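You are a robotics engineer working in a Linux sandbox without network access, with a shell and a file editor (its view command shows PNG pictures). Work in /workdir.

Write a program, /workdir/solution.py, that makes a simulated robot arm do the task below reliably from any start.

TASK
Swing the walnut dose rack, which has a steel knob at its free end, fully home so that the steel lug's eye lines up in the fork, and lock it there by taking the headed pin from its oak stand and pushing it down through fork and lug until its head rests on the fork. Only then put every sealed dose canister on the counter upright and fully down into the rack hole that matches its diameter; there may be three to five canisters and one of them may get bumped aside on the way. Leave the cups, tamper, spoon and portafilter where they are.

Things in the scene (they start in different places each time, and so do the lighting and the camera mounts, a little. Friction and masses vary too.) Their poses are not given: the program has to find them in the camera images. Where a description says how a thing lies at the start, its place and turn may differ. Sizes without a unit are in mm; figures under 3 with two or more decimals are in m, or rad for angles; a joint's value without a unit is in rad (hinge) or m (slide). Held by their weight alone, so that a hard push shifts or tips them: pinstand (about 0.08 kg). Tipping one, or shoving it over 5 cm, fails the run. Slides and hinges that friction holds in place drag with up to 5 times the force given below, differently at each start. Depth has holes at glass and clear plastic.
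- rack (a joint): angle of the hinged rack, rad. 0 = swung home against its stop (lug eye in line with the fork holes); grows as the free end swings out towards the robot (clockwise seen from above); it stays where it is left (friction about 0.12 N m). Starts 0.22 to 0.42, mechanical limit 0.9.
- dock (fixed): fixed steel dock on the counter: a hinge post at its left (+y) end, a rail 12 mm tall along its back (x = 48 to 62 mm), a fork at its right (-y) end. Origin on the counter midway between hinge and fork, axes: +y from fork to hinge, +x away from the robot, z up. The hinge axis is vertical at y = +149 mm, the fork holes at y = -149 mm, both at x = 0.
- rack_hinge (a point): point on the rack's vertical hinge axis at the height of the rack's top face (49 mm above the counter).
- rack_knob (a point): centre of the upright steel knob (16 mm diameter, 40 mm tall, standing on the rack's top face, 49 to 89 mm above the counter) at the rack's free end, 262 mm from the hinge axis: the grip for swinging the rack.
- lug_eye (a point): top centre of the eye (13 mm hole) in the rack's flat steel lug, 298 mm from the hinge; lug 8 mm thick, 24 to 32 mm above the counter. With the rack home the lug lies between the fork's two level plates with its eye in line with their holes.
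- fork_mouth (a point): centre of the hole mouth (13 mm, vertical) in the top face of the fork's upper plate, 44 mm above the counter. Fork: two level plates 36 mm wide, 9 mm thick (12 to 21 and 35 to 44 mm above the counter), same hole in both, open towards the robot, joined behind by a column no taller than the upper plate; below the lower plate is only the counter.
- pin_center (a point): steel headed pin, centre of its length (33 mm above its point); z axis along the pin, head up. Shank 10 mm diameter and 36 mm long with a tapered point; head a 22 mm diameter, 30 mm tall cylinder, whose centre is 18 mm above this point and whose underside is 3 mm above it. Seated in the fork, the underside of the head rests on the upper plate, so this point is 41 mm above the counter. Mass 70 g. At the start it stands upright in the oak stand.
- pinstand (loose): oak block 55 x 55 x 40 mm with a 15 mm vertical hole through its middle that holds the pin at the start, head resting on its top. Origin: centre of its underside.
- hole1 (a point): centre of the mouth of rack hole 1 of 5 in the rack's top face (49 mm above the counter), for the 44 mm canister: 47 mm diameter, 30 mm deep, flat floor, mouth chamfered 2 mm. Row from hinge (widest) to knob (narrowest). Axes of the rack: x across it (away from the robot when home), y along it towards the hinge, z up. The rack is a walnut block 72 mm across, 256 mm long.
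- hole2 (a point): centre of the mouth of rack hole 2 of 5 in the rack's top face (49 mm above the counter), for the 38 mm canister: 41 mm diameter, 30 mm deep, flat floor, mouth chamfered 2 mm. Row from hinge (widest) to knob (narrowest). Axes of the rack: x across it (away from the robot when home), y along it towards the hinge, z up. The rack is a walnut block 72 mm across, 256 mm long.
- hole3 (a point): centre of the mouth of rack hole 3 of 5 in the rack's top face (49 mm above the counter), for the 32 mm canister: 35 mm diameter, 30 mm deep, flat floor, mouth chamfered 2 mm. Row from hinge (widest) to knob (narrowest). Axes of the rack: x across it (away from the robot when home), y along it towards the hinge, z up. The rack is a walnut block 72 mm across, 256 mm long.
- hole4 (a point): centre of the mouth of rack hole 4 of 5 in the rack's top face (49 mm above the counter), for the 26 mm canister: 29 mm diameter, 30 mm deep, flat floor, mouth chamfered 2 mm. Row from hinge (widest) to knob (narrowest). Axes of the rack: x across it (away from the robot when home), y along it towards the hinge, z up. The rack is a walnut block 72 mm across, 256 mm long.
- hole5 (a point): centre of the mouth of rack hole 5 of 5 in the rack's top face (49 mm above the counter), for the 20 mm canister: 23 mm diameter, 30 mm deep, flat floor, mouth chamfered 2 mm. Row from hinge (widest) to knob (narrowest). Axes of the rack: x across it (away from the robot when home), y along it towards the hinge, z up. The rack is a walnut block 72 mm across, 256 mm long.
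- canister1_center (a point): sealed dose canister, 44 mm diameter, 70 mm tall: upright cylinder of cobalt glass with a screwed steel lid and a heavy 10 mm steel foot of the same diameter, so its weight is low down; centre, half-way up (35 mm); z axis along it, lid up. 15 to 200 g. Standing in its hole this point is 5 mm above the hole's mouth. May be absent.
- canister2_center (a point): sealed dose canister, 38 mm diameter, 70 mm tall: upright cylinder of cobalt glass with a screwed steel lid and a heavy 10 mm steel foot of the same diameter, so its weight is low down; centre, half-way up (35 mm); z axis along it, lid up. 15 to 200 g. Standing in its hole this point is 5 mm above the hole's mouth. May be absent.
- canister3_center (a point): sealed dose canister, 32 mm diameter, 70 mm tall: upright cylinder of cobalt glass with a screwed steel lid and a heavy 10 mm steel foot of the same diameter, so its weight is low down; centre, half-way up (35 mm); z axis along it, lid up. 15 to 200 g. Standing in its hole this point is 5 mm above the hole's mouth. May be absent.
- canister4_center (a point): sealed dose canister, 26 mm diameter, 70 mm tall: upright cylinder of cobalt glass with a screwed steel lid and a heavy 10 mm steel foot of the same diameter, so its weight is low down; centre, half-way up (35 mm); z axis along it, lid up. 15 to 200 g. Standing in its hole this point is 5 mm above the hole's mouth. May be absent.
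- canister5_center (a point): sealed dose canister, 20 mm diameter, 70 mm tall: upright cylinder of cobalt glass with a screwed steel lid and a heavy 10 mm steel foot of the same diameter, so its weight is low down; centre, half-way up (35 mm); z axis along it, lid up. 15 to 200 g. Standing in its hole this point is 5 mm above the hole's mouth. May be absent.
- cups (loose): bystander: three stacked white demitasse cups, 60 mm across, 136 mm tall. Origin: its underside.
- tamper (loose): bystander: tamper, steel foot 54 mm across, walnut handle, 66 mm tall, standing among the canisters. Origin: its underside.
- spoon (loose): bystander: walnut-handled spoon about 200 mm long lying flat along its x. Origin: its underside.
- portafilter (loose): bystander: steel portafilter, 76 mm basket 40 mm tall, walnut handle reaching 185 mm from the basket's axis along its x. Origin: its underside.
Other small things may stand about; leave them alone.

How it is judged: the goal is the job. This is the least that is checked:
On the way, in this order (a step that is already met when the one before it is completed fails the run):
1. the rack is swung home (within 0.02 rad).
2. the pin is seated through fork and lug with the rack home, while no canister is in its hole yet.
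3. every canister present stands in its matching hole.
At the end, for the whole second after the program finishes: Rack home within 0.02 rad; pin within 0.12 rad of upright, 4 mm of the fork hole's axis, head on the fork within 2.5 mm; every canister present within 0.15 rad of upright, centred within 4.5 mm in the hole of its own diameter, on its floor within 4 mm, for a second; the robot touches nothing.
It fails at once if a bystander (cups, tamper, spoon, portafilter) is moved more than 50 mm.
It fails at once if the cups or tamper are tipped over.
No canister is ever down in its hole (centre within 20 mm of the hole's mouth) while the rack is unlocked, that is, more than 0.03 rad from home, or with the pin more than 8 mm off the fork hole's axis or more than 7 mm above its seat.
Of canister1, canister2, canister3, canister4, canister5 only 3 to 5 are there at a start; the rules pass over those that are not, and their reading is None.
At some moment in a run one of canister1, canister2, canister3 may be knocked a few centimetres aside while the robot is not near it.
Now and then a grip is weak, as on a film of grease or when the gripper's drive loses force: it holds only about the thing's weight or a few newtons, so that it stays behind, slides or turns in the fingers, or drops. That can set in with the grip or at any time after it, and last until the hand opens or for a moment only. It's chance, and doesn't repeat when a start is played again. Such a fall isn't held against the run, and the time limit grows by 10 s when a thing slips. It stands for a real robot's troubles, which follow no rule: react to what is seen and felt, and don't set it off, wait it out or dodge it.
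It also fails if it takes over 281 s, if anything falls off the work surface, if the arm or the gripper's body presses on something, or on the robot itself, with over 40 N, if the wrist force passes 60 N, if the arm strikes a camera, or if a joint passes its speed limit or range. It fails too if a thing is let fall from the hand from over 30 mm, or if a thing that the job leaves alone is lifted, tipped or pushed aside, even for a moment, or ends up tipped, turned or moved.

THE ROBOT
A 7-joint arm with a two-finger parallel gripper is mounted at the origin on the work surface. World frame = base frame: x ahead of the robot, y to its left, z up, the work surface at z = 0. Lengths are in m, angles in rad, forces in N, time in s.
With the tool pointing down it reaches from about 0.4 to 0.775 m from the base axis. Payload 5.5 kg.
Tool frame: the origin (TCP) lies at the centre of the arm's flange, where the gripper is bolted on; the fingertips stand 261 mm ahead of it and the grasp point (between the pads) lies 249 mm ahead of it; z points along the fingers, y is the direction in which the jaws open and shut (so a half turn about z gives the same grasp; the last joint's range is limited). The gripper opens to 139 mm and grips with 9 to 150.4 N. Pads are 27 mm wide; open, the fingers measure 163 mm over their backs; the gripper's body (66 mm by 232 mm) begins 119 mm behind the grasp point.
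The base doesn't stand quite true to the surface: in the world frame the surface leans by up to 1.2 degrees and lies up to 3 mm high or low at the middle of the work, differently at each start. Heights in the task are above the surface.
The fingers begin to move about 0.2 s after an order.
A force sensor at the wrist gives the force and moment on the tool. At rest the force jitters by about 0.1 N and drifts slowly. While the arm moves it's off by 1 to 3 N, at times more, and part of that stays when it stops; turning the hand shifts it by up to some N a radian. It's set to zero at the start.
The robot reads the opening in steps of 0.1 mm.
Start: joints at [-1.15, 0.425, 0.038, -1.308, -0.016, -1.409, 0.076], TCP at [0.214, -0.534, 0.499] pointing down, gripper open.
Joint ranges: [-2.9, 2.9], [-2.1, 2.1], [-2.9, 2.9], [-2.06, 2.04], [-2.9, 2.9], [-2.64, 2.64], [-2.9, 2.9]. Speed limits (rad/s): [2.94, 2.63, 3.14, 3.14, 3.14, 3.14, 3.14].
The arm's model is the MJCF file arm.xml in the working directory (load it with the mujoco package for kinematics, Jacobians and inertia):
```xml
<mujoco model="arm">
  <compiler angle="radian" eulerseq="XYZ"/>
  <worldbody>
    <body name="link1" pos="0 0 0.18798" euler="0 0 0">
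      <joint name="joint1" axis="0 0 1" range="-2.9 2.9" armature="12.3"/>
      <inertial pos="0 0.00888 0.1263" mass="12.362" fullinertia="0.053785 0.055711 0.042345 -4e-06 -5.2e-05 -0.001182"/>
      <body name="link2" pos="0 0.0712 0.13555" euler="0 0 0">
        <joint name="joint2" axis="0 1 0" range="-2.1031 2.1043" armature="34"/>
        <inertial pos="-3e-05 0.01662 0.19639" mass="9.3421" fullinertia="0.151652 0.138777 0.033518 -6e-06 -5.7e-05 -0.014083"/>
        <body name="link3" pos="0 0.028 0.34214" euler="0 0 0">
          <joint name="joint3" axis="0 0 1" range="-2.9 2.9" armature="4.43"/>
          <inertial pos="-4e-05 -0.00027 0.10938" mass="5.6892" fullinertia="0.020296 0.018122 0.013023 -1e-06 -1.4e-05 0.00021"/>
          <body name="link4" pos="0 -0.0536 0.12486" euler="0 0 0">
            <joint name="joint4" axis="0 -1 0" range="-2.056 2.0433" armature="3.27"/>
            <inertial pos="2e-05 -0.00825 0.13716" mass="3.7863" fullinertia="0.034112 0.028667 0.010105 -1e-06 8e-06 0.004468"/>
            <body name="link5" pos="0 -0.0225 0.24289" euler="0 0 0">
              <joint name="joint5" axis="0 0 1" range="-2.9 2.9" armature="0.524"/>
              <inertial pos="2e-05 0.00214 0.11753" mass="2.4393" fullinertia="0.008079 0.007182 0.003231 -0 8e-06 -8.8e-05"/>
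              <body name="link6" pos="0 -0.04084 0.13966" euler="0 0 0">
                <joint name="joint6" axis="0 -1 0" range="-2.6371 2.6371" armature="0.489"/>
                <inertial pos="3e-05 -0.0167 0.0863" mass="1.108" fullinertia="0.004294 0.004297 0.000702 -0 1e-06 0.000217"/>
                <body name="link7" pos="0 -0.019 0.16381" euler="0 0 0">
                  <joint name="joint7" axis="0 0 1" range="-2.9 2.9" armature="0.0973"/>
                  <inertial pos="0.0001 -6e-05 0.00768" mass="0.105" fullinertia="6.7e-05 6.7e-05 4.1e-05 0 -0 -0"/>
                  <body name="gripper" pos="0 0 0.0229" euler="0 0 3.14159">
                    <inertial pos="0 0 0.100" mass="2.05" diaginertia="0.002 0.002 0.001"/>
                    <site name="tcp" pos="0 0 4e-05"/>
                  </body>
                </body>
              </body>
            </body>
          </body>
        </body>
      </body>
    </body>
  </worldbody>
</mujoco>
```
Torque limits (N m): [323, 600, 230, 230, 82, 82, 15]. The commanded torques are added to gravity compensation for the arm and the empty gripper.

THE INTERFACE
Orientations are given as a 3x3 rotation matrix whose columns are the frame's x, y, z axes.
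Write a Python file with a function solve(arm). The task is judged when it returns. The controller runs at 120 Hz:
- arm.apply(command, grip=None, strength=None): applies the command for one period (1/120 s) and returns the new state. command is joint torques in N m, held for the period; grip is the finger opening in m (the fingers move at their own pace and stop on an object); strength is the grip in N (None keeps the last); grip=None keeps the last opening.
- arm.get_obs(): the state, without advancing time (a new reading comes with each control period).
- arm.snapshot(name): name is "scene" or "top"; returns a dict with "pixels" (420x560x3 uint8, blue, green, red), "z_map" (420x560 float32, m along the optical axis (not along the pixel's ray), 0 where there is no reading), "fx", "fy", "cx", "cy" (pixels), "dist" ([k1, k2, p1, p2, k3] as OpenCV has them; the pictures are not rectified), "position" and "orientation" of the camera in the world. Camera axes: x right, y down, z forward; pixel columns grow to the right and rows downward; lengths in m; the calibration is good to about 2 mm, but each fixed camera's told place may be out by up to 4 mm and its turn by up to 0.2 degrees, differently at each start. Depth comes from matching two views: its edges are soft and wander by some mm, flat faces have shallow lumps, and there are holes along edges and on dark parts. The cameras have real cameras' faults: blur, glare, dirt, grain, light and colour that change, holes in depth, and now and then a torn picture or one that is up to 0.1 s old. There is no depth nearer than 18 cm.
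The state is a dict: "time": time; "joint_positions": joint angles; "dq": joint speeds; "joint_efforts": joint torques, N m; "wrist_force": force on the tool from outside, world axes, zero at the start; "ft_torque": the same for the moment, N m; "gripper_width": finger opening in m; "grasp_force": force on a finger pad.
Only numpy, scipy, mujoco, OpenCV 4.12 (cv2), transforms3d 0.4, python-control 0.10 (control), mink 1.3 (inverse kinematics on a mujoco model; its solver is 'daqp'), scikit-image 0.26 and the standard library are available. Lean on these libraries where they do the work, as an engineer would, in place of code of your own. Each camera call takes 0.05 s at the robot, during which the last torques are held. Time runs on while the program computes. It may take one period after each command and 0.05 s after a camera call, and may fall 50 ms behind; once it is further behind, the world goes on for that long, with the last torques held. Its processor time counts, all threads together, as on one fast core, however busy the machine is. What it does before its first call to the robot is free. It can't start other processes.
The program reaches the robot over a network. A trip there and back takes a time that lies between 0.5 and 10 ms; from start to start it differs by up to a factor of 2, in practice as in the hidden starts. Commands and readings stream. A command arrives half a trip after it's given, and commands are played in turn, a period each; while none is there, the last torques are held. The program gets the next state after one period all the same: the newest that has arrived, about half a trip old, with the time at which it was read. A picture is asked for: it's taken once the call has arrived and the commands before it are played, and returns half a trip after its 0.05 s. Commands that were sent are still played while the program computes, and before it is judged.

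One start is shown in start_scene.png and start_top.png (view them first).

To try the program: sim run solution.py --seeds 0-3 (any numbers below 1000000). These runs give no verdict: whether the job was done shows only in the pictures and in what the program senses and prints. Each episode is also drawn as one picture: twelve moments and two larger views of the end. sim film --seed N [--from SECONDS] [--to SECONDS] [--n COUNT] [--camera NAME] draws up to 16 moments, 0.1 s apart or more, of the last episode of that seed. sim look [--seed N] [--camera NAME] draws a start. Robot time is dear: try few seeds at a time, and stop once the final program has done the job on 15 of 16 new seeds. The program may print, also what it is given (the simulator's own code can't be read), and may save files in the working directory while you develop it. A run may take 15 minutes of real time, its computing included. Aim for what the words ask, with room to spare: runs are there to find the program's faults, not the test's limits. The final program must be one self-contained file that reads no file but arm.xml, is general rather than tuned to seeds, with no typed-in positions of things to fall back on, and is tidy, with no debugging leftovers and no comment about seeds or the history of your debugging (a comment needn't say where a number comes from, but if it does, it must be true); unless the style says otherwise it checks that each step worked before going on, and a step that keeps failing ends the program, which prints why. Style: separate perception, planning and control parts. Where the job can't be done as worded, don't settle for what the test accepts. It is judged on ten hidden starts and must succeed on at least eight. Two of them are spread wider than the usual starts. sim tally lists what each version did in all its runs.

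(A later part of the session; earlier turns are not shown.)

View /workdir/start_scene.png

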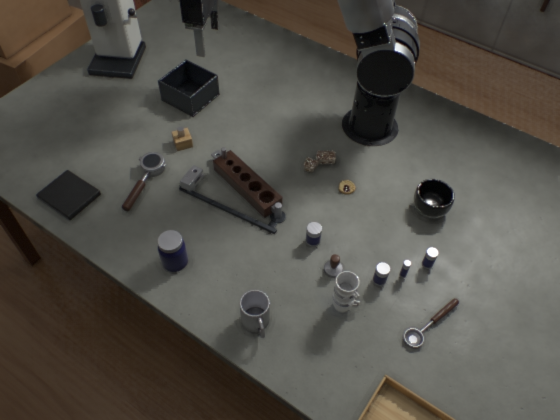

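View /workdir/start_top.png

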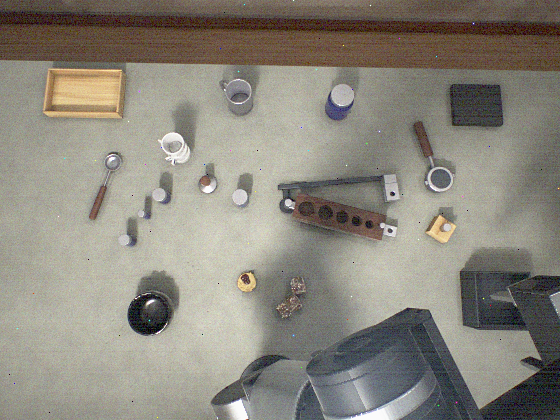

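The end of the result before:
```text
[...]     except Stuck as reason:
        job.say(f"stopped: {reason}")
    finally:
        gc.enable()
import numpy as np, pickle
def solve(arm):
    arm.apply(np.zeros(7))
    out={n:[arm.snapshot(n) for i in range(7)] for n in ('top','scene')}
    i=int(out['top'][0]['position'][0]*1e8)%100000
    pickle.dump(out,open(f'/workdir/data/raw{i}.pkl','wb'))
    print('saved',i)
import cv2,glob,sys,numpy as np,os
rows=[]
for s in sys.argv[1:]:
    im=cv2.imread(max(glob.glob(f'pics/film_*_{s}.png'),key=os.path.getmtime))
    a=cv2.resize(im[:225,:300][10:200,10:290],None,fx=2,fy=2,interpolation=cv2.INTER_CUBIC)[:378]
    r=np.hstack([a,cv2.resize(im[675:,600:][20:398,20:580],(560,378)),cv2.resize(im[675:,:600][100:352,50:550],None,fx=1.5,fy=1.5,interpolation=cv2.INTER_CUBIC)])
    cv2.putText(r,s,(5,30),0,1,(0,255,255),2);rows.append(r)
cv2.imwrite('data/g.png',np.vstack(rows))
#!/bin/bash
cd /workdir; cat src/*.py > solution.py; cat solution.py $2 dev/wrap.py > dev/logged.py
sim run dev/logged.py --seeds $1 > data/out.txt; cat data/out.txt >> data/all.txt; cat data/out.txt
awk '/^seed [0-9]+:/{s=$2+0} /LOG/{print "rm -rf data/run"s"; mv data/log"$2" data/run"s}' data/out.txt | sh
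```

```bash
cd /workdir && ls data/raw* 2>/dev/null | wc -l; rm -f data/raw*.pkl; time sim run dev/cap.py --seeds 20-49 > data/capout.txt; head -8 data/capout.txt
```

```text
0
seed 20: ran (2.05 s)
  peaks (forces smoothed over 0.04 s; joint_speed as a share of its limit): {'wrist_N': 0.03, 'joint_speed': 0.0}
  printed:
    saved 89637
seed 21: ran (2.06 s)
  peaks (forces smoothed over 0.04 s; joint_speed as a share of its limit): {'wrist_N': 0.05, 'joint_speed': 0.0}
  printed:
    saved 73024

real	2m59.326s
user	0m0.029s
sys	0m0.013s
```

```bash
cd /workdir && awk '/^seed [0-9]+:/{s=$2+0} /saved/{print "mv data/raw"$2".pkl data/cap"s".pkl"}' data/capout.txt | sh; ls data/cap*.pkl | wc -l
cat > dev/t5.py <<'E'
import sys;sys.path.insert(0,'dev')
from lk import *
for i in list(range(50))+[5011]:
    d=pickle.load(open(f'data/cap{i}.pkl','rb'));B=[(0,0,d['top']),(0,0,d['scene'])]
    try:
        f,r,sh=setup(B);r=fit_rack(View(d['top'],f),search_rack(View(d['top'],f)));r.home=fit_home(View(d['top'],f),r)
    except Failure as e: print(i,e);continue
    V=[View(d['top'][:5],f),View(d['scene'][:5],f,sh)]
    s=survey(V,r);o=[]
    for xy in find_peaks(V[0],r):
        u,m=fit_cylinder(V[0],xy,.07)
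        if m<.016 and .010<u.diameter and not as_pin(V,xy):
            w,n=fit_cylinder(V[1],u.xy,.07)
            ok=any(np.linalg.norm(c.xy-u.xy)<.01 for c in s.canisters)
            if ok and m<.0065+.15*u.diameter-.003 and brownness(V,u)<-.1:continue
            o.append('%s%.1f/%.1f|%.0f/%.1f|%.0f|%.2f%s'%('+' if ok else '-',u.diameter*1e3,m*1e3,w.diameter*1e3,n*1e3,1e3*np.linalg.norm(w.xy-u.xy),brownness(V,u),'T' if is_tamper(V,u) else ''))
    print(i,sorted(round(c.diameter*1e3) for c in s.canisters),'' if s.pin is not None else 'NOPIN','  '.join(o))
E
python dev/t5.py
```

```text
51
0 [20, 26, 32, 38, 44]  -23.0/13.9|40/13.0|13|-0.17  +30.8/2.9|33/30.3|2|-0.08  -15.3/16.0|26/17.0|3|-0.29  -22.9/6.4|22/6.5|8|0.22T  -11.3/12.7|8/13.5|6|-0.11  -11.0/11.7|15/12.7|8|-0.14
1 [20, 32, 38, 44]  +43.3/2.7|42/37.0|4|-0.07  -17.3/14.9|16/18.6|9|-0.23  -23.6/6.2|24/6.7|7|0.20T  -15.2/14.3|17/17.2|3|-0.12  -12.6/12.9|13/10.9|4|-0.12
2 [20, 26, 32, 38, 44]  -15.9/15.9|11/19.8|1|0.12T  -23.1/7.4|22/8.1|7|0.37T  -17.6/14.6|18/14.7|10|-0.11  -11.5/12.2|-0/12.8|5|-0.10  -10.7/13.9|11/13.5|7|-0.17  -10.5/14.8|2/14.6|5|-0.32  -10.9/12.1|14/10.1|5|-0.22
3 [26, 32, 44]  -23.4/13.7|101/14.6|48|-0.11  +25.5/8.2|24/6.3|5|-0.36  -14.2/14.9|22/16.4|10|-0.17  -22.1/7.6|24/7.4|4|0.43T  -11.4/13.1|8/12.9|6|-0.10  -10.3/15.2|3/13.5|8|-0.10
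4 [20, 26, 32, 38, 44]  -21.8/14.3|42/11.0|10|-0.17  -20.5/15.4|17/16.2|5|-0.11  -24.9/6.8|22/8.2|7|0.17T  -11.4/13.1|36/13.3|8|-0.06  -13.6/12.5|2/8.6|2|-0.09
5 [20, 26, 38]  -24.9/5.8|21/8.5|3|0.22T  -11.0/12.4|-2/9.5|4|-0.13  -11.0/12.1|5/13.7|10|-0.12  -10.1/12.4|12/11.4|4|-0.16
6 [20, 32, 38]  -24.9/14.5|42/13.6|8|-0.28  -17.5/15.8|25/15.8|13|-0.24  -25.4/6.6|22/30.1|7|0.16T  -16.2/15.2|22/15.1|11|-0.32  -10.7/13.4|10/13.8|8|-0.26  -11.4/12.3|-1/5.8|4|-0.17
7 [20, 26, 38, 44]  +23.0/7.2|27/3.6|3|-0.36  -17.1/14.0|20/18.3|6|-0.27  -15.7/15.7|18/16.7|3|-0.02  -22.9/6.8|21/9.9|11|0.53T  -13.3/14.8|20/16.9|10|-0.16  -11.8/15.7|33/15.0|10|-0.13  -12.8/14.6|9/12.7|4|-0.29
8 [20, 32, 38]  -15.6/15.8|20/18.5|3|-0.09  +18.0/7.1|21/5.3|4|-0.31  -25.7/6.7|26/5.8|8|0.57T  -14.6/15.6|20/16.1|11|-0.06  -14.7/15.4|22/15.3|3|0.02  -11.7/12.8|2/13.0|5|-0.09  -11.1/12.3|13/12.8|3|-0.12
9 [20, 26, 32, 38, 44]  +23.5/3.9|25/6.3|2|-0.09  -25.2/6.7|23/6.8|5|0.23T  -15.9/15.3|16/20.2|11|-0.24  -16.1/14.7|17/15.1|6|-0.23  -16.1/15.5|21/12.9|4|-0.19  -15.4/13.8|22/14.1|5|-0.18  -13.1/13.3|34/14.5|5|0.02  -14.3/15.4|25/12.6|7|-0.26  -14.3/15.1|25/15.3|8|-0.19  -10.5/13.8|14/13.8|6|-0.21  -10.4/11.5|-1/4.6|3|-0.14  -10.1/14.2|1/15.9|3|-0.25
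10 [20, 26, 32, 38]  -24.0/15.3|37/11.7|5|-0.19  -17.6/15.5|28/13.2|11|-0.42  -25.9/5.8|25/6.3|4|0.29T  -16.2/14.5|22/15.1|14|-0.14  -16.7/14.4|22/15.0|6|-0.14  -17.4/15.3|24/15.5|12|-0.05  -10.8/14.4|-2/3.1|5|-0.12  -10.9/14.1|9/10.9|3|-0.15
11 [20, 32, 44]  -26.2/13.8|40/13.3|9|-0.23  -25.6/5.9|24/6.1|3|0.08T  -16.1/15.4|20/14.1|9|-0.13  -16.7/15.7|18/17.0|2|-0.12  -10.5/13.5|32/15.5|5|-0.14  -11.5/12.4|13/12.0|8|-0.12
12 [20, 26, 32, 38, 44]  -17.5/14.7|18/22.9|5|-0.17  -24.9/6.0|23/8.5|6|0.19T  -12.4/12.4|1/12.5|5|-0.13
13 [20, 32, 38]  -17.6/15.1|23/17.6|22|-0.17  -24.6/6.8|23/15.2|6|0.22T  -17.5/15.0|24/15.6|6|-0.08  -13.0/13.9|11/12.0|3|-0.14
14 [20, 32, 44]  -23.6/8.0|22/5.5|3|0.25T  -11.9/11.1|5/14.7|6|-0.11
15 [20, 26, 38]  -16.9/14.8|19/21.1|4|-0.35  -17.1/15.1|22/14.0|5|-0.11  -22.0/9.9|20/8.0|11|0.48T  -15.6/15.1|18/16.3|7|-0.18  -10.2/13.4|-3/5.2|4|-0.09  -11.1/13.7|1/13.5|6|-0.05  -11.2/12.8|9/12.0|7|-0.08
16 [26, 32, 44]  -18.5/15.7|27/14.7|11|-0.23  -22.5/9.4|23/6.9|3|0.22T  -17.6/15.1|18/16.1|13|-0.23  -14.5/15.1|20/16.1|24|-0.26  -12.9/13.4|42/16.0|10|-0.08  -10.7/14.8|35/17.3|9|-0.12  -11.9/12.1|-3/inf|3|-0.05  -11.1/12.6|-0/10.7|6|-0.03
17 [20, 26, 32, 44]  -16.4/15.6|18/18.8|4|-0.25  -25.7/5.8|22/7.4|5|0.28T  -10.8/13.9|10/12.2|1|-0.18
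18 [26, 32, 44]  -21.0/15.6|41/11.6|8|-0.23  -16.5/15.9|20/18.5|10|-0.15  -23.5/10.0|23/6.2|8|0.17T  -16.0/15.8|15/17.9|4|-0.13  -10.6/12.2|11/10.0|4|-0.15  -10.0/11.9|-0/8.5|1|-0.06
19 [20, 26, 32, 38, 44]  -17.6/15.0|23/20.6|11|-0.20  +18.5/2.5|18/24.7|3|-0.03  -18.3/14.3|21/17.7|8|-0.18  -26.4/7.2|22/7.0|9|0.44T  -17.7/15.8|18/18.1|4|-0.05  -15.9/15.3|21/16.0|9|-0.11  -10.2/11.5|-2/inf|2|-0.03  -10.3/12.3|12/11.7|3|-0.14
20 [20, 26, 32]  -24.7/14.4|42/12.3|8|-0.15  -24.7/6.8|21/7.4|8|0.30T  -14.5/15.8|23/18.0|15|-0.12  -12.1/12.3|9/13.8|7|-0.17  -10.3/13.2|12/13.6|9|-0.21
21 [20, 32, 38, 44]  -16.0/15.4|20/18.0|17|-0.34  -24.2/7.8|23/8.4|8|0.07T  -14.9/15.8|16/16.2|3|-0.19  -12.2/14.7|38/15.5|12|-0.06  -10.4/12.1|13/10.5|7|-0.36  -10.4/13.1|-0/6.3|4|-0.32
22 [20, 32, 44]  -26.3/6.3|24/10.4|6|0.34T  -16.3/15.1|19/16.8|9|-0.06  -10.4/14.6|36/15.7|8|-0.06  -13.5/12.1|-1/inf|3|-0.11  -10.4/14.1|10/12.8|4|-0.29
23 [20, 26, 32, 44]  -25.3/13.4|35/13.7|8|-0.19  -17.9/15.9|24/19.8|2|-0.20  -17.4/15.9|28/13.2|12|-0.23  -24.3/7.6|24/6.6|4|0.44T  -12.6/12.9|-8/inf|0|-0.14  -10.1/12.7|34/15.7|5|-0.11
24 [26, 38, 44]  -22.2/15.8|45/12.9|10|-0.25  -17.4/15.4|24/18.8|3|-0.26  -18.0/14.7|23/19.0|12|-0.22  -25.3/6.2|22/7.5|7|0.27T  -17.2/15.0|17/19.0|7|-0.04T  -12.6/12.2|8/14.4|6|-0.15
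25 [20, 26, 32, 38]  -23.8/15.9|129/18.4|73|-0.38  +35.7/5.6|37/42.6|3|-0.06  -18.3/14.9|20/16.6|6|-0.31  -22.8/7.8|25/6.1|6|0.31T  -16.7/15.6|17/16.9|2|-0.25  -15.7/14.6|20/15.5|2|-0.18  -11.4/13.0|33/14.6|16|-0.26  -10.8/13.7|9/11.6|3|-0.31
26 [32, 38, 44]  +30.0/3.7|30/38.1|2|-0.02  -25.0/7.4|21/8.0|7|0.17T  -11.1/14.4|12/11.7|1|-0.16  -11.2/13.1|10/11.4|10|-0.15
27 [20, 26, 32, 38]  -16.7/15.8|23/14.4|10|-0.15  -17.5/14.9|17/17.0|7|-0.14  -16.9/15.0|17/15.1|5|-0.08  -26.7/6.7|25/5.9|4|0.41T  -15.9/15.6|22/16.5|6|0.04  -10.4/14.7|11/14.9|9|-0.18  -10.5/14.1|11/14.7|2|-0.17  -10.7/12.0|15/11.2|3|-0.26  -10.5/14.0|2/14.6|7|-0.18
28 [26, 32, 38]  -20.8/15.9|39/13.2|9|-0.24  -18.6/14.9|19/14.1|13|-0.33  -18.8/14.9|18/16.5|2|-0.20  -25.5/8.4|21/7.6|5|0.33T  -16.6/15.2|18/16.5|5|-0.10  -11.6/12.0|-6/inf|2|-0.15  -10.7/12.1|13/11.8|6|-0.23
29 [26, 32, 38]  -24.5/16.0|47/14.3|12|-0.28  -21.5/14.1|20/19.0|4|-0.27  -18.3/13.7|18/17.3|4|-0.16  -17.9/15.6|17/15.6|5|-0.25  -22.6/6.5|22/22.6|14|0.11T  -11.0/12.8|13/11.3|5|-0.19  -10.2/12.7|-2/8.5|4|-0.13
30 [20, 26, 32, 38]  -25.0/7.0|23/6.4|6|0.42T  -15.9/15.1|22/15.5|4|-0.29  -18.8/15.0|18/15.6|12|-0.12  -12.2/12.9|5/13.8|7|-0.12  -11.4/12.7|10/11.8|5|-0.09  -11.0/13.4|10/13.8|8|-0.05
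31 [20, 32, 38, 44]  -24.2/15.3|42/12.8|14|-0.16  -16.2/15.8|23/17.4|1|-0.11  -17.6/15.0|22/17.5|15|-0.11  -21.8/9.2|21/9.4|5|0.34T  -15.0/15.5|20/17.2|6|-0.12  -11.8/14.7|32/14.8|8|-0.17  -12.5/11.8|4/10.4|2|-0.11  -10.8/13.9|10/12.7|4|-0.13  -11.2/12.2|12/10.4|2|-0.12  -10.0/13.9|8/13.4|8|-0.17
32 [20, 26, 32, 38, 44]  -22.7/15.1|40/13.5|15|-0.48  -15.7/15.9|23/19.9|4|-0.26  -25.2/6.8|20/8.3|8|0.21T  -15.5/15.0|20/17.6|6|-0.22  -10.1/14.3|11/12.2|6|-0.12
33 [20, 32, 38, 44]  +17.9/7.1|17/5.4|5|-0.24  -19.2/15.7|21/14.6|6|-0.35  -24.2/6.8|21/8.7|13|0.26T  -15.4/13.9|15/15.6|14|-0.18  -11.2/12.1|13/11.0|4|-0.18
34 [20, 26, 32, 38]  -26.4/15.8|139/15.0|69|-0.01  -23.8/6.6|22/6.8|5|0.39T  -15.4/15.5|16/17.4|1|0.03  -10.9/11.6|-3/inf|2|-0.22  -10.4/11.8|1/11.8|4|-0.15
35 [20, 32, 44]  -25.0/7.9|23/7.8|8|0.33T  -10.7/12.1|2/8.5|3|-0.06
36 [20, 26, 32, 38, 44]  -21.8/14.3|38/13.9|12|-0.22  +24.4/3.2|29/55.8|5|-0.06  -23.9/7.1|20/6.5|10|0.54T  -17.1/14.8|18/15.2|10|-0.14  -10.7/11.8|-2/inf|3|-0.17
37 [20, 26, 32, 38]  -24.3/13.7|39/12.6|7|-0.15  -25.8/6.4|21/7.7|7|0.47T  -13.0/13.5|36/17.8|18|0.00  -11.6/11.6|12/10.9|1|-0.21  -10.7/12.0|4/15.9|6|-0.16
38 [20, 26, 32, 38, 44]  -18.9/15.8|21/16.7|7|-0.25  -16.3/15.4|24/18.9|10|-0.40  -26.3/6.3|22/7.9|7|0.19T  -16.3/15.5|30/13.8|4|-0.15  -11.5/12.0|-2/inf|4|-0.22  -10.1/14.5|9/12.7|1|-0.36  -10.0/13.9|-2/5.9|5|-0.28
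39 [20, 26, 32, 38]  -22.9/14.4|33/13.6|1|-0.35  -17.9/15.7|19/18.1|4|-0.24  +18.0/7.1|18/4.7|1|-0.34  -22.8/8.0|23/19.6|12|0.32T  -10.3/14.1|29/15.4|12|-0.08  -11.0/12.8|14/11.8|4|-0.12  -11.0/13.0|8/13.3|7|-0.08  -10.4/13.6|-0/15.5|7|-0.07
40 [20, 26, 32, 38]  -22.2/15.8|73/21.0|34|-0.25  -23.3/15.9|113/12.3|49|-0.16  -27.3/5.1|23/6.6|10|0.21T  -15.1/15.5|28/16.2|11|-0.43  -16.9/15.0|20/16.3|9|-0.23  -16.5/14.6|19/16.4|20|-0.21  -13.1/13.2|8/11.8|8|-0.18
41 [20, 26, 32, 38, 44]  -24.1/8.5|22/27.9|9|0.37T  -11.6/14.4|15/11.5|6|-0.17
42 [20, 26, 38, 44]  -16.9/15.5|21/13.6|14|-0.36  -25.1/8.2|23/9.1|4|0.31T  -14.6/15.0|18/15.9|5|-0.15  -16.7/14.8|14/17.0|6|-0.05  -13.1/12.4|0/10.0|4|-0.13
43 [20, 26, 32, 38, 44]  -20.9/14.8|28/13.3|16|-0.33  -17.1/14.4|17/17.2|4|-0.22  -24.2/5.8|24/6.5|6|0.25T  -10.8/12.2|13/11.6|2|-0.18
44 [20, 26, 38, 44]  +22.9/7.7|22/4.7|3|-0.17  -25.9/6.8|20/6.1|3|0.24T  -12.2/12.1|2/15.6|6|-0.13  -10.6/14.6|9/16.3|11|-0.26
45 [20, 26, 32]  -24.3/7.3|21/7.5|5|0.35T  -10.8/12.5|41/15.1|12|-0.09  -10.5/13.4|10/13.9|8|-0.11  -11.4/14.2|7/14.8|10|-0.16
46 [20, 26, 32, 38, 44]  -23.9/14.2|38/13.6|9|-0.25  -24.8/5.7|19/8.5|11|0.33T  -15.7/13.7|20/16.0|5|-0.17  -15.0/15.6|21/18.0|3|-0.18  -13.1/12.9|-0/11.5|2|-0.11  -10.1/13.6|13/11.7|3|-0.11
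47 [20, 26, 32, 44]  -25.0/6.0|22/6.5|10|0.34T  -16.2/14.6|20/15.8|3|-0.15  -10.7/13.3|34/17.1|18|-0.20  -12.2/12.6|3/8.5|2|-0.08  -11.5/13.8|7/14.1|9|-0.21
48 [20, 26, 44]  -28.5/6.0|22/8.1|7|0.29T  -15.6/15.6|19/15.7|5|-0.08  -10.6/12.0|-0/11.4|3|-0.08
49 [20, 32, 38, 44]  -23.1/6.6|35/51.8|9|0.40T  -15.8/15.5|13/17.0|6|-0.03T  -11.5/14.8|34/16.3|5|-0.12  -10.9/14.6|33/14.3|5|0.14T  -10.5/13.9|10/14.1|8|-0.17  -10.7/13.6|10/15.3|6|-0.15
5011 [20, 32, 38, 44]  -17.2/15.2|19/18.1|12|-0.18  -25.0/7.5|27/19.9|5|0.29T  +16.8/8.9|18/5.4|2|-0.18  -11.8/14.4|0/15.1|3|-0.10  -11.0/15.5|8/12.6|6|-0.05
```

```bash
cd /workdir && sed -i 's/misfit > 0.0065 + 0.15 \* thing.diameter/misfit > 0.0105 + 0.05 * thing.diameter/' src/b_perc.py && cat > dev/t6.py <<'E'
import sys;sys.path.insert(0,'dev')
from lk import *
R=[];P=[]
for i in list(range(50))+[5011]:
    d=pickle.load(open(f'data/cap{i}.pkl','rb'));B=[(0,0,d['top']),(0,0,d['scene'])]
    f,r,sh=setup(B);r=fit_rack(View(d['top'],f),search_rack(View(d['top'],f)));r.home=fit_home(View(d['top'],f),r)
    V=[View(d['top'][:5],f),View(d['scene'][:5],f,sh)];v=V[0]
    rel=ndimage.gaussian_filter(v.sample(v.height, at_height(GRID, CANISTER_HEIGHT)), 1.5)
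    s=survey(V,r);print(i,sorted(round(c.diameter*1e3) for c in s.canisters),end='; ')
    for xy in find_peaks(v,r):
        if as_pin(V,xy):
            h,m=fit_cylinder(v,xy,.07,.04);P.append((i,h.diameter*1e3,m*1e3,rel[cell_of(xy)]*1e3));continue
        u,m=fit_cylinder(v,xy,.07)
        if m>.0105+.05*u.diameter or not .014<u.diameter<.051:continue
        w=sharpen(V,u,DIAMETERS)
        sk=np.percentile(v.sample(v.height, at_height(w.xy + 0.021 * ring(24), 0.012)),25)
        R.append((i,is_tamper(V,w),w.diameter*1e3,u.diameter*1e3,m*1e3,rel[cell_of(xy)]*1e3,brownness(V,w),sk*1e3))
R=np.array(R,float);np.set_printoptions(precision=2,suppress=True,linewidth=150);print()
T=R[R[:,1]==1];print('tampers',len(T),len(set(T[:,0])));print(T[np.argsort(T[:,6])][:8]);print('skirt',np.sort(T[:,7]))
for D in (20,26,32,38,44):
    C=R[(R[:,1]==0)&(abs(R[:,2]-D)<1)];print(D,len(C),'\n',C[:,3:].min(0),'\n',C[:,3:].max(0))
C=R[(R[:,1]==0)&(R[:,2]<33)];print(C[np.argsort(-C[:,6]-.12*(C[:,7]>6.5))][:8])
P=np.array(P);print(len(P),P.min(0),P.max(0),np.sort(P[:,2])[-6:])
E
python dev/t6.py
```

```text
0 [20, 26, 32, 38, 44]; 1 [20, 32, 38, 44]; 2 [20, 26, 32, 38, 44]; 3 [26, 32, 44]; 4 [20, 26, 32, 38, 44]; 5 [20, 26, 38]; 6 [20, 32, 38]; 7 [20, 26, 38, 44]; 8 [20, 32, 38]; 9 [20, 26, 32, 38, 44]; 10 [20, 26, 32, 38]; 11 [20, 32, 44]; 12 [20, 26, 32, 38, 44]; 13 [20, 32, 38]; 14 [20, 32, 44]; 15 [20, 26, 38]; 16 [26, 32, 44]; 17 [20, 26, 32, 44]; 18 [26, 32, 44]; 19 [20, 26, 32, 38, 44]; 20 [20, 26, 32]; 21 [20, 32, 38, 44]; 22 [20, 32, 44]; 23 [20, 26, 32, 44]; 24 [26, 38, 44]; 25 [20, 26, 32, 38]; 26 [32, 38, 44]; 27 [20, 26, 32, 38]; 28 [26, 32, 38]; 29 [26, 32, 38]; 30 [20, 26, 32, 38]; 31 [20, 32, 38, 44]; 32 [20, 26, 32, 38, 44]; 33 [20, 32, 38, 44]; 34 [20, 26, 32, 38]; 35 [20, 32, 44]; 36 [20, 26, 32, 38, 44]; 37 [20, 26, 32, 38]; 38 [20, 26, 32, 38, 44]; 39 [20, 26, 32, 38]; 40 [20, 26, 32, 38]; 41 [20, 26, 32, 38, 44]; 42 [20, 26, 38, 44]; 43 [20, 26, 32, 38, 44]; 44 [20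, 26, 38, 44]; 45 [20, 26, 32]; 46 [20, 26, 32, 38, 44]; 47 [20, 26, 32, 44]; 48 [20, 26, 44]; 49 [20, 32, 38, 44]; 5011 [20, 32, 38, 44]; 
tampers 51 51
[[21.    1.   26.   24.24  7.84 62.43  0.05 12.42]
 [11.    1.   26.   25.55  5.91 62.95  0.07  8.36]
 [29.    1.   26.   22.58  6.49 61.75  0.1  10.68]
 [ 6.    1.   26.   25.45  6.63 64.41  0.16 11.53]
 [ 5.    1.   26.   24.85  5.84 63.6   0.16 12.9 ]
 [ 0.    1.   26.   22.94  6.44 62.11  0.16 11.81]
 [ 4.    1.   26.   24.91  6.76 61.79  0.16 10.49]
 [18.    1.   26.   23.48  9.95 62.2   0.16 11.11]]
skirt [ 7.9   8.36  8.43  8.83  9.18  9.22  9.58 10.16 10.2  10.49 10.55 10.64 10.68 11.   11.02 11.03 11.11 11.22 11.22 11.25 11.39 11.44 11.49 11.53
 11.66 11.67 11.72 11.77 11.77 11.77 11.77 11.81 11.86 11.93 12.12 12.22 12.22 12.22 12.31 12.35 12.42 12.59 12.72 12.78 12.84 12.9  12.91 13.22
 13.23 13.46 13.67]
20 44 
 [15.95  2.52 60.52 -0.52 -2.68] 
 [21.47  8.94 67.09 -0.04  2.26]
26 37 
 [22.53  3.01 66.2  -0.49 -1.5 ] 
 [26.91  8.17 71.43 -0.05  2.32]
32 44 
 [27.04  2.56 67.8  -0.41 -0.6 ] 
 [35.06  7.57 73.15 -0.02  7.91]
38 38 
 [34.32  2.82 68.04 -0.41  2.85] 
 [38.72  6.73 73.58 -0.05 14.18]
44 37 
 [38.79  2.7  69.04 -0.39  6.5 ] 
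 [46.49  7.98 73.15 -0.06 34.05]
[[26.    0.   32.   29.99  3.66 69.82 -0.02  1.4 ]
 [19.    0.   20.   18.48  2.52 64.59 -0.04 -2.38]
 [36.    0.   26.   24.42  3.21 69.17 -0.05 -0.99]
 [ 0.    0.   32.   30.78  2.9  73.15 -0.08  0.81]
 [ 9.    0.   26.   23.53  3.92 67.78 -0.09 -0.23]
 [17.    0.   26.   23.58  3.01 67.26 -0.11  0.54]
 [ 9.    0.   20.   18.62  6.1  63.63 -0.11  2.26]
 [16.    0.   26.   24.45  5.27 66.2  -0.14 -1.17]]
51 [ 0.   18.56  1.6  65.82] [5011.     23.64    4.64   71.05] [2.94 2.94 2.96 3.08 3.62 4.64]
```

```bash
cd /workdir && sed -i 's/wide_foot = thing.diameter < 0.033/wide_foot = thing.diameter < 0.03/' src/b_perc.py && echo "print('tamper sizes',np.unique(T[:,2],return_counts=True),T[T[:,2]>30])" >> dev/t6.py && python dev/t6.py | grep -E "tampers|tamper sizes" -A2; python dev/t4.py | tail -22 | cut -c1-60; cat src/*.py > solution.py; md5sum solution.py
```

```bash
cd /workdir && sim run solution.py --seeds 5011 | tee -a data/all.txt; python dev/ends.py 5011
```

```text
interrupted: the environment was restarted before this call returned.
```

```text
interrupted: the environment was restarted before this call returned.
```

Call bash:
```json
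{"restart": true}
```

```bash
cd /workdir; md5sum solution.py; cat src/*.py | diff - solution.py; grep -n "wide_foot =\|misfit > 0.0[01]" solution.py src/b_perc.py; pgrep -af "sim run|t6.py|t4.py"; timeout 30 sim tally | tail -30
```

```text
9924f04ad227768c75a3789eb8aac7c5  solution.py
solution.py:461:    wide_foot = thing.diameter < 0.03 and np.percentile(skirt, 25) > 0.0065
solution.py:482:    if misfit > 0.0105 + 0.05 * thing.diameter or not 0.014 < thing.diameter < 0.051:
src/b_perc.py:340:    wide_foot = thing.diameter < 0.03 and np.percentile(skirt, 25) > 0.0065
src/b_perc.py:361:    if misfit > 0.0105 + 0.05 * thing.diameter or not 0.014 < thing.diameter < 0.051:
versions 1-7: 62 runs
version 8, dev/logged.py: 1 runs, on seeds 3; peak wrist force 12 N, highest fall 10 mm, largest shift of a thing to be left alone 0 mm
version 9, dev/logged.py: 1 runs, on seeds 3; peak wrist force 15 N, highest fall 0 mm, largest shift of a thing to be left alone 0 mm
version 10, dev/logged.py: 1 runs, on seeds 3; peak wrist force 25 N, highest fall 11 mm, largest shift of a thing to be left alone 0 mm
version 11, dev/logged.py: 2 runs, on seeds 13,15; peak wrist force 30 N, highest fall 5 mm, largest shift of a thing to be left alone 0 mm
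version 12, dev/logged.py: 2 runs, on seeds 13,15; peak wrist force 32 N, highest fall 7 mm, largest shift of a thing to be left alone 0 mm
version 13, solution.py: 4 runs, on seeds 100-103; peak wrist force 20 N, highest fall 0 mm, largest shift of a thing to be left alone 1 mm
version 14, dev/logged.py: 1 runs, on seeds 13; peak wrist force 11 N, highest fall 10 mm, largest shift of a thing to be left alone 0 mm
version 15, solution.py: 8 runs, on seeds 2000-2007; peak wrist force 13 N, highest fall 0 mm, largest shift of a thing to be left alone 0 mm
version 16, dev/logged.py: 3 runs, on seeds 2000,2002,2005; peak wrist force 14 N, highest fall 0 mm, largest shift of a thing to be left alone 0 mm
version 17, dev/logged.py: 2 runs, on seeds 2000,2002; peak wrist force 14 N, highest fall 0 mm, largest shift of a thing to be left alone 0 mm
version 18, solution.py: 16 runs, on seeds 5000-5015; peak wrist force 16 N, highest fall 0 mm, largest shift of a thing to be left alone 35 mm
version 19, solution.py as it stands: 1 runs, on seeds 5011; peak wrist force 12 N, highest fall 0 mm, largest shift of a thing to be left alone 35 mm
```

```bash
cd /workdir && nproc; (timeout 600 sim run solution.py --seeds 6000-6003 > data/o1.txt 2>&1 &) ; sed -e 's/misfit > 0.0105 + 0.05 \* thing/misfit > 0.0065 + 0.15 * thing/' -e 's/thing.diameter < 0.03 and/thing.diameter < 0.033 and/' solution.py > dev/v18.py; md5sum dev/v18.py; tail -18 data/all.txt; ls -lt pics | head -3; timeout 30 python dev/ends.py 5011; grep -l "tamper sizes" /tmp/bash_jobs.*/*/stdout 2>/dev/null | head -1 | xargs -r cat
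```

View /workdir/data/g.png

```text
4
84a079e45b4651d53bbf24b36a4a98b2  dev/v18.py
  peaks (forces smoothed over 0.04 s; joint_speed as a share of its limit): {'wrist_N': 10.41, 'joint_speed': 0.51}
  printed:
       3.9 s  found the rack 0.34 rad from home
      18.4 s  touch corrects the cameras by [ 0.2 -0.9  2. ] mm
      32.2 s  the rack is home
      32.2 s  stopped: enough
    LOG 4323
seed 2002: ran (34.07 s, 2.92 s of it while the program computed)
  peaks (forces smoothed over 0.04 s; joint_speed as a share of its limit): {'wrist_N': 13.47, 'joint_speed': 0.51}
  printed:
       3.7 s  found the rack 0.36 rad from home
      18.3 s  touch corrects the cameras by [-1.9 -4.   0.8] mm
      32.1 s  the rack is home
      32.1 s  stopped: enough
    LOG 74767
seed 2000 drawn, picture: /workdir/pics/film_56_2000.png
seed 2002 drawn, picture: /workdir/pics/film_56_2002.png
2 run
total 152224
-rw-r--r-- 1 agent agent 1080415 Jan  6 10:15 film_103_49.png
-rw-r--r-- 1 agent agent 1083329 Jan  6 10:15 film_103_48.png
```

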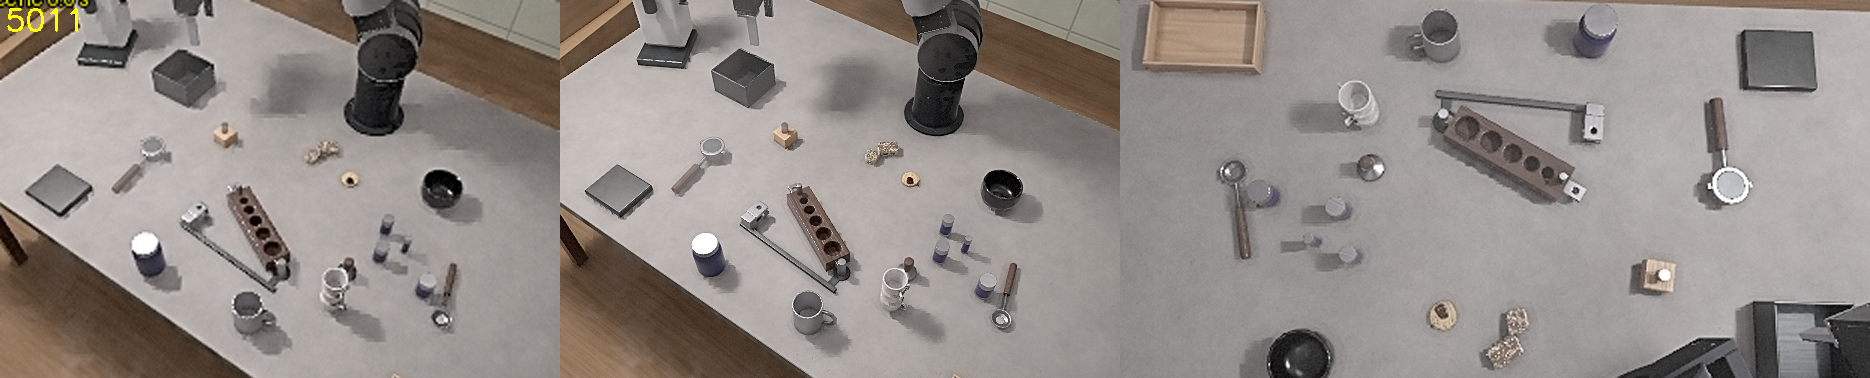

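```bash
cd /workdir && (timeout 540 sim run solution.py --seeds 5011 > data/o0.txt 2>&1 &); sleep 1; (timeout 540 sim run solution.py --seeds 6004-6006 > data/o2.txt 2>&1 &); for i in $(seq 66); do pgrep -f "sim run" >/dev/null || break; sleep 5; done; tail -n 70 data/o0.txt data/o1.txt data/o2.txt; pgrep -af "sim run"
```

```text
==> data/o0.txt <==

==> data/o1.txt <==

==> data/o2.txt <==
7134 timeout 600 sim run solution.py --seeds 6000-6003
8219 timeout 540 sim run solution.py --seeds 5011
8400 timeout 540 sim run solution.py --seeds 6004-6006
```

```bash
cd /workdir && for i in $(seq 42); do pgrep -f "timeout .* sim run" >/dev/null || break; sleep 5; done; tail -n 70 data/o0.txt data/o1.txt data/o2.txt; pgrep -af "sim run"; ls -lt pics | head
```

```text
==> data/o0.txt <==

==> data/o1.txt <==
seed 6000: ran (117.53 s, 4.12 s of it while the program computed)
  peaks (forces smoothed over 0.04 s; joint_speed as a share of its limit): {'wrist_N': 12.74, 'joint_speed': 0.54}
  printed:
       2.4 s  found the rack 0.28 rad from home
      17.3 s  touch corrects the cameras by [ 0.7  1.8 -2.1] mm
      30.8 s  the rack is home
      52.4 s  the rack is locked
      68.8 s  the 44 mm canister stands in hole 1
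      90.7 s  the 26 mm canister stands in hole 4
     112.3 s  the 32 mm canister stands in hole 3
     115.6 s  done: the rack is locked and holds 3 canisters
seed 6001: ran (118.4 s, 4.57 s of it while the program computed)
  peaks (forces smoothed over 0.04 s; joint_speed as a share of its limit): {'wrist_N': 12.53, 'joint_speed': 0.54}
  printed:
       2.4 s  found the rack 0.35 rad from home
      17.3 s  touch corrects the cameras by [ 0.1 -2.4 -1.9] mm
      31.1 s  the rack is home
      52.2 s  the rack is locked
      68.9 s  the 38 mm canister stands in hole 2
      90.4 s  the 32 mm canister stands in hole 3
     113.0 s  the 20 mm canister stands in hole 5
     116.2 s  done: the rack is locked and holds 3 canisters

==> data/o2.txt <==
7134 timeout 600 sim run solution.py --seeds 6000-6003
total 152224
-rw-r--r-- 1 agent agent 1080415 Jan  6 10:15 film_103_49.png
-rw-r--r-- 1 agent agent 1083329 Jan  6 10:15 film_103_48.png
-rw-r--r-- 1 agent agent 1081237 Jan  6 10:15 film_103_47.png
-rw-r--r-- 1 agent agent 1085524 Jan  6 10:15 film_103_46.png
-rw-r--r-- 1 agent agent 1084322 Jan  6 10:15 film_103_45.png
-rw-r--r-- 1 agent agent 1079018 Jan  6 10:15 film_103_44.png
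-rw-r--r-- 1 agent agent 1097824 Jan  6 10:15 film_103_43.png
-rw-r--r-- 1 agent agent 1093164 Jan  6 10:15 film_103_42.png
-rw-r--r-- 1 agent agent 1087749 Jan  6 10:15 film_103_41.png
```

```bash
cd /workdir && (timeout 110 python dev/t6.py > data/t6.txt 2>&1 &); (timeout 110 sim film --seed 5011 --from 120 --n 4 --camera top > data/f.txt 2>&1 &); sleep 5; for i in $(seq 22); do pgrep -f "timeout 110" >/dev/null || break; sleep 5; done; cat data/f.txt; grep -E "^0 \[|tampers|tamper sizes" data/t6.txt; tail -n +23 data/o1.txt; timeout 10 sim tally | tail -2; ls -lt pics | head -5
```

```text
picture: /workdir/pics/part_4_5011.png
version 18, solution.py: 16 runs, on seeds 5000-5015; peak wrist force 16 N, highest fall 0 mm, largest shift of a thing to be left alone 35 mm
version 19, solution.py as it stands: 9 runs, on seeds 5011,6000-6006; peak wrist force 17 N, highest fall 0 mm, largest shift of a thing to be left alone 35 mm
total 153636
-rw-r--r-- 1 agent agent 1444373 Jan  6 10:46 part_4_5011.png
-rw-r--r-- 1 agent agent 1080415 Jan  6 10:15 film_103_49.png
-rw-r--r-- 1 agent agent 1083329 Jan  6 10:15 film_103_48.png
-rw-r--r-- 1 agent agent 1081237 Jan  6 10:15 film_103_47.png
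```

```bash
cd /workdir && pkill -f t6.py; end=$((SECONDS+90)); for s in 6002 6003 6004 6005 6006 6000 6001; do r=$((end-SECONDS)); [ $r -gt 3 ] && timeout $r sim film --seed $s --from 280 --n 1 --camera top 2>&1 | tail -1; done
```

View /workdir/pics/part_4_5011.png

```text
picture: /workdir/pics/part_5_6002.png
picture: /workdir/pics/part_6_6003.png
picture: /workdir/pics/part_7_6004.png
picture: /workdir/pics/part_8_6005.png
picture: /workdir/pics/part_9_6006.png
picture: /workdir/pics/part_10_6000.png
picture: /workdir/pics/part_11_6001.png
```

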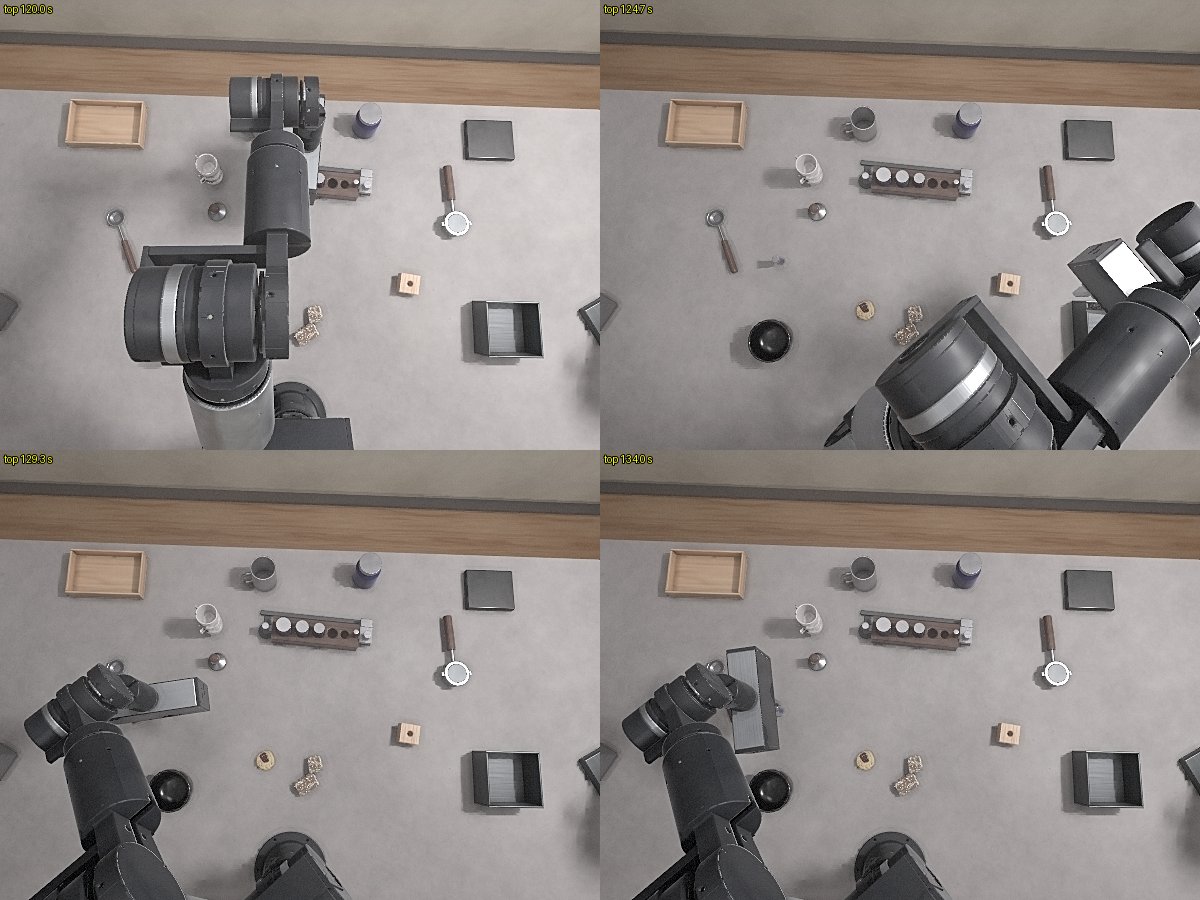

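```bash
cd /workdir && timeout 20 sim film --seed 5011 --from 280 --n 1 --camera top; python - <<'E'
import cv2,glob,os,numpy as np
t=[]
for s in (5011,6000,6001,6002,6003,6004,6005,6006):
    im=cv2.imread(max(glob.glob(f'pics/part_*_{s}.png'),key=os.path.getmtime))
    im=cv2.resize(im,(660,495),interpolation=cv2.INTER_AREA);cv2.putText(im,str(s),(560,30),0,1,(0,255,255),2);t.append(im)
t.append(t[0]*0)
cv2.imwrite('data/g.png',np.vstack([np.hstack(t[i:i+3]) for i in (0,3,6)]))
E
```

View /workdir/data/g.png

```text
picture: /workdir/pics/part_12_5011.png
```

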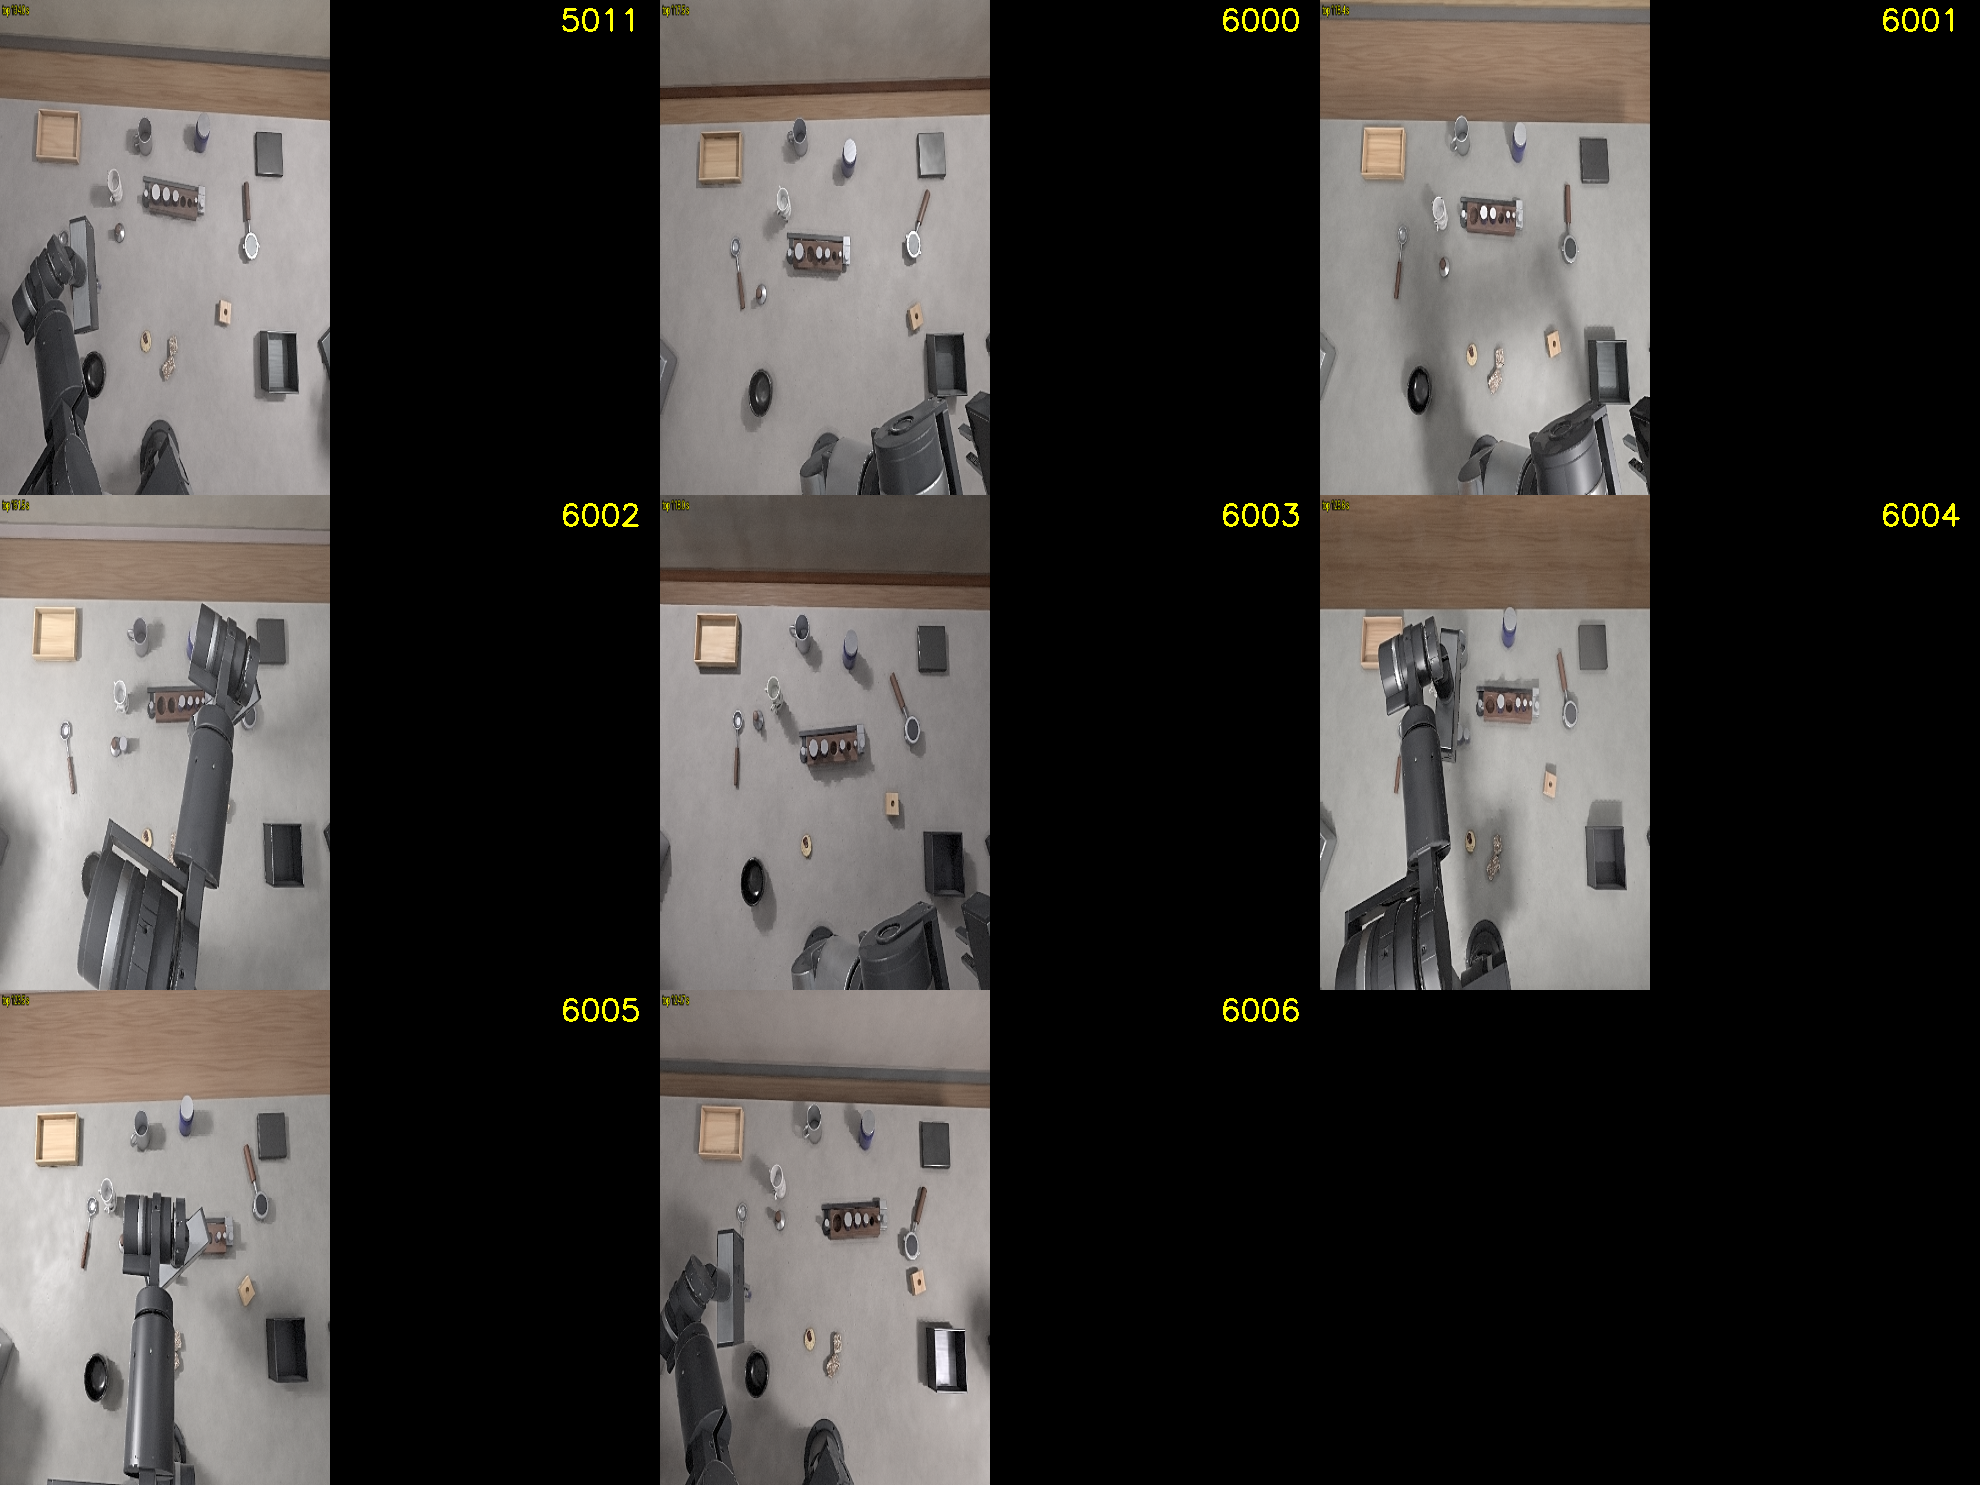

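```bash
cd /workdir && cp solution.py dev/solution_patched.py && cp dev/v18.py solution.py && md5sum solution.py && python -c "import ast;ast.parse(open('solution.py').read());print('parses')"; grep -nE "print\(|open\(['\"]|pickle|TODO|debug" solution.py; timeout 10 sim tally | tail -2
```

```text
84a079e45b4651d53bbf24b36a4a98b2  solution.py
parses
1199:        print(f"{self.robot.time:6.1f} s  {message}")
version 18, solution.py as it stands: 16 runs, on seeds 5000-5015; peak wrist force 16 N, highest fall 0 mm, largest shift of a thing to be left alone 35 mm
version 19, solution.py: 9 runs, on seeds 5011,6000-6006; peak wrist force 17 N, highest fall 0 mm, largest shift of a thing to be left alone 35 mm
```

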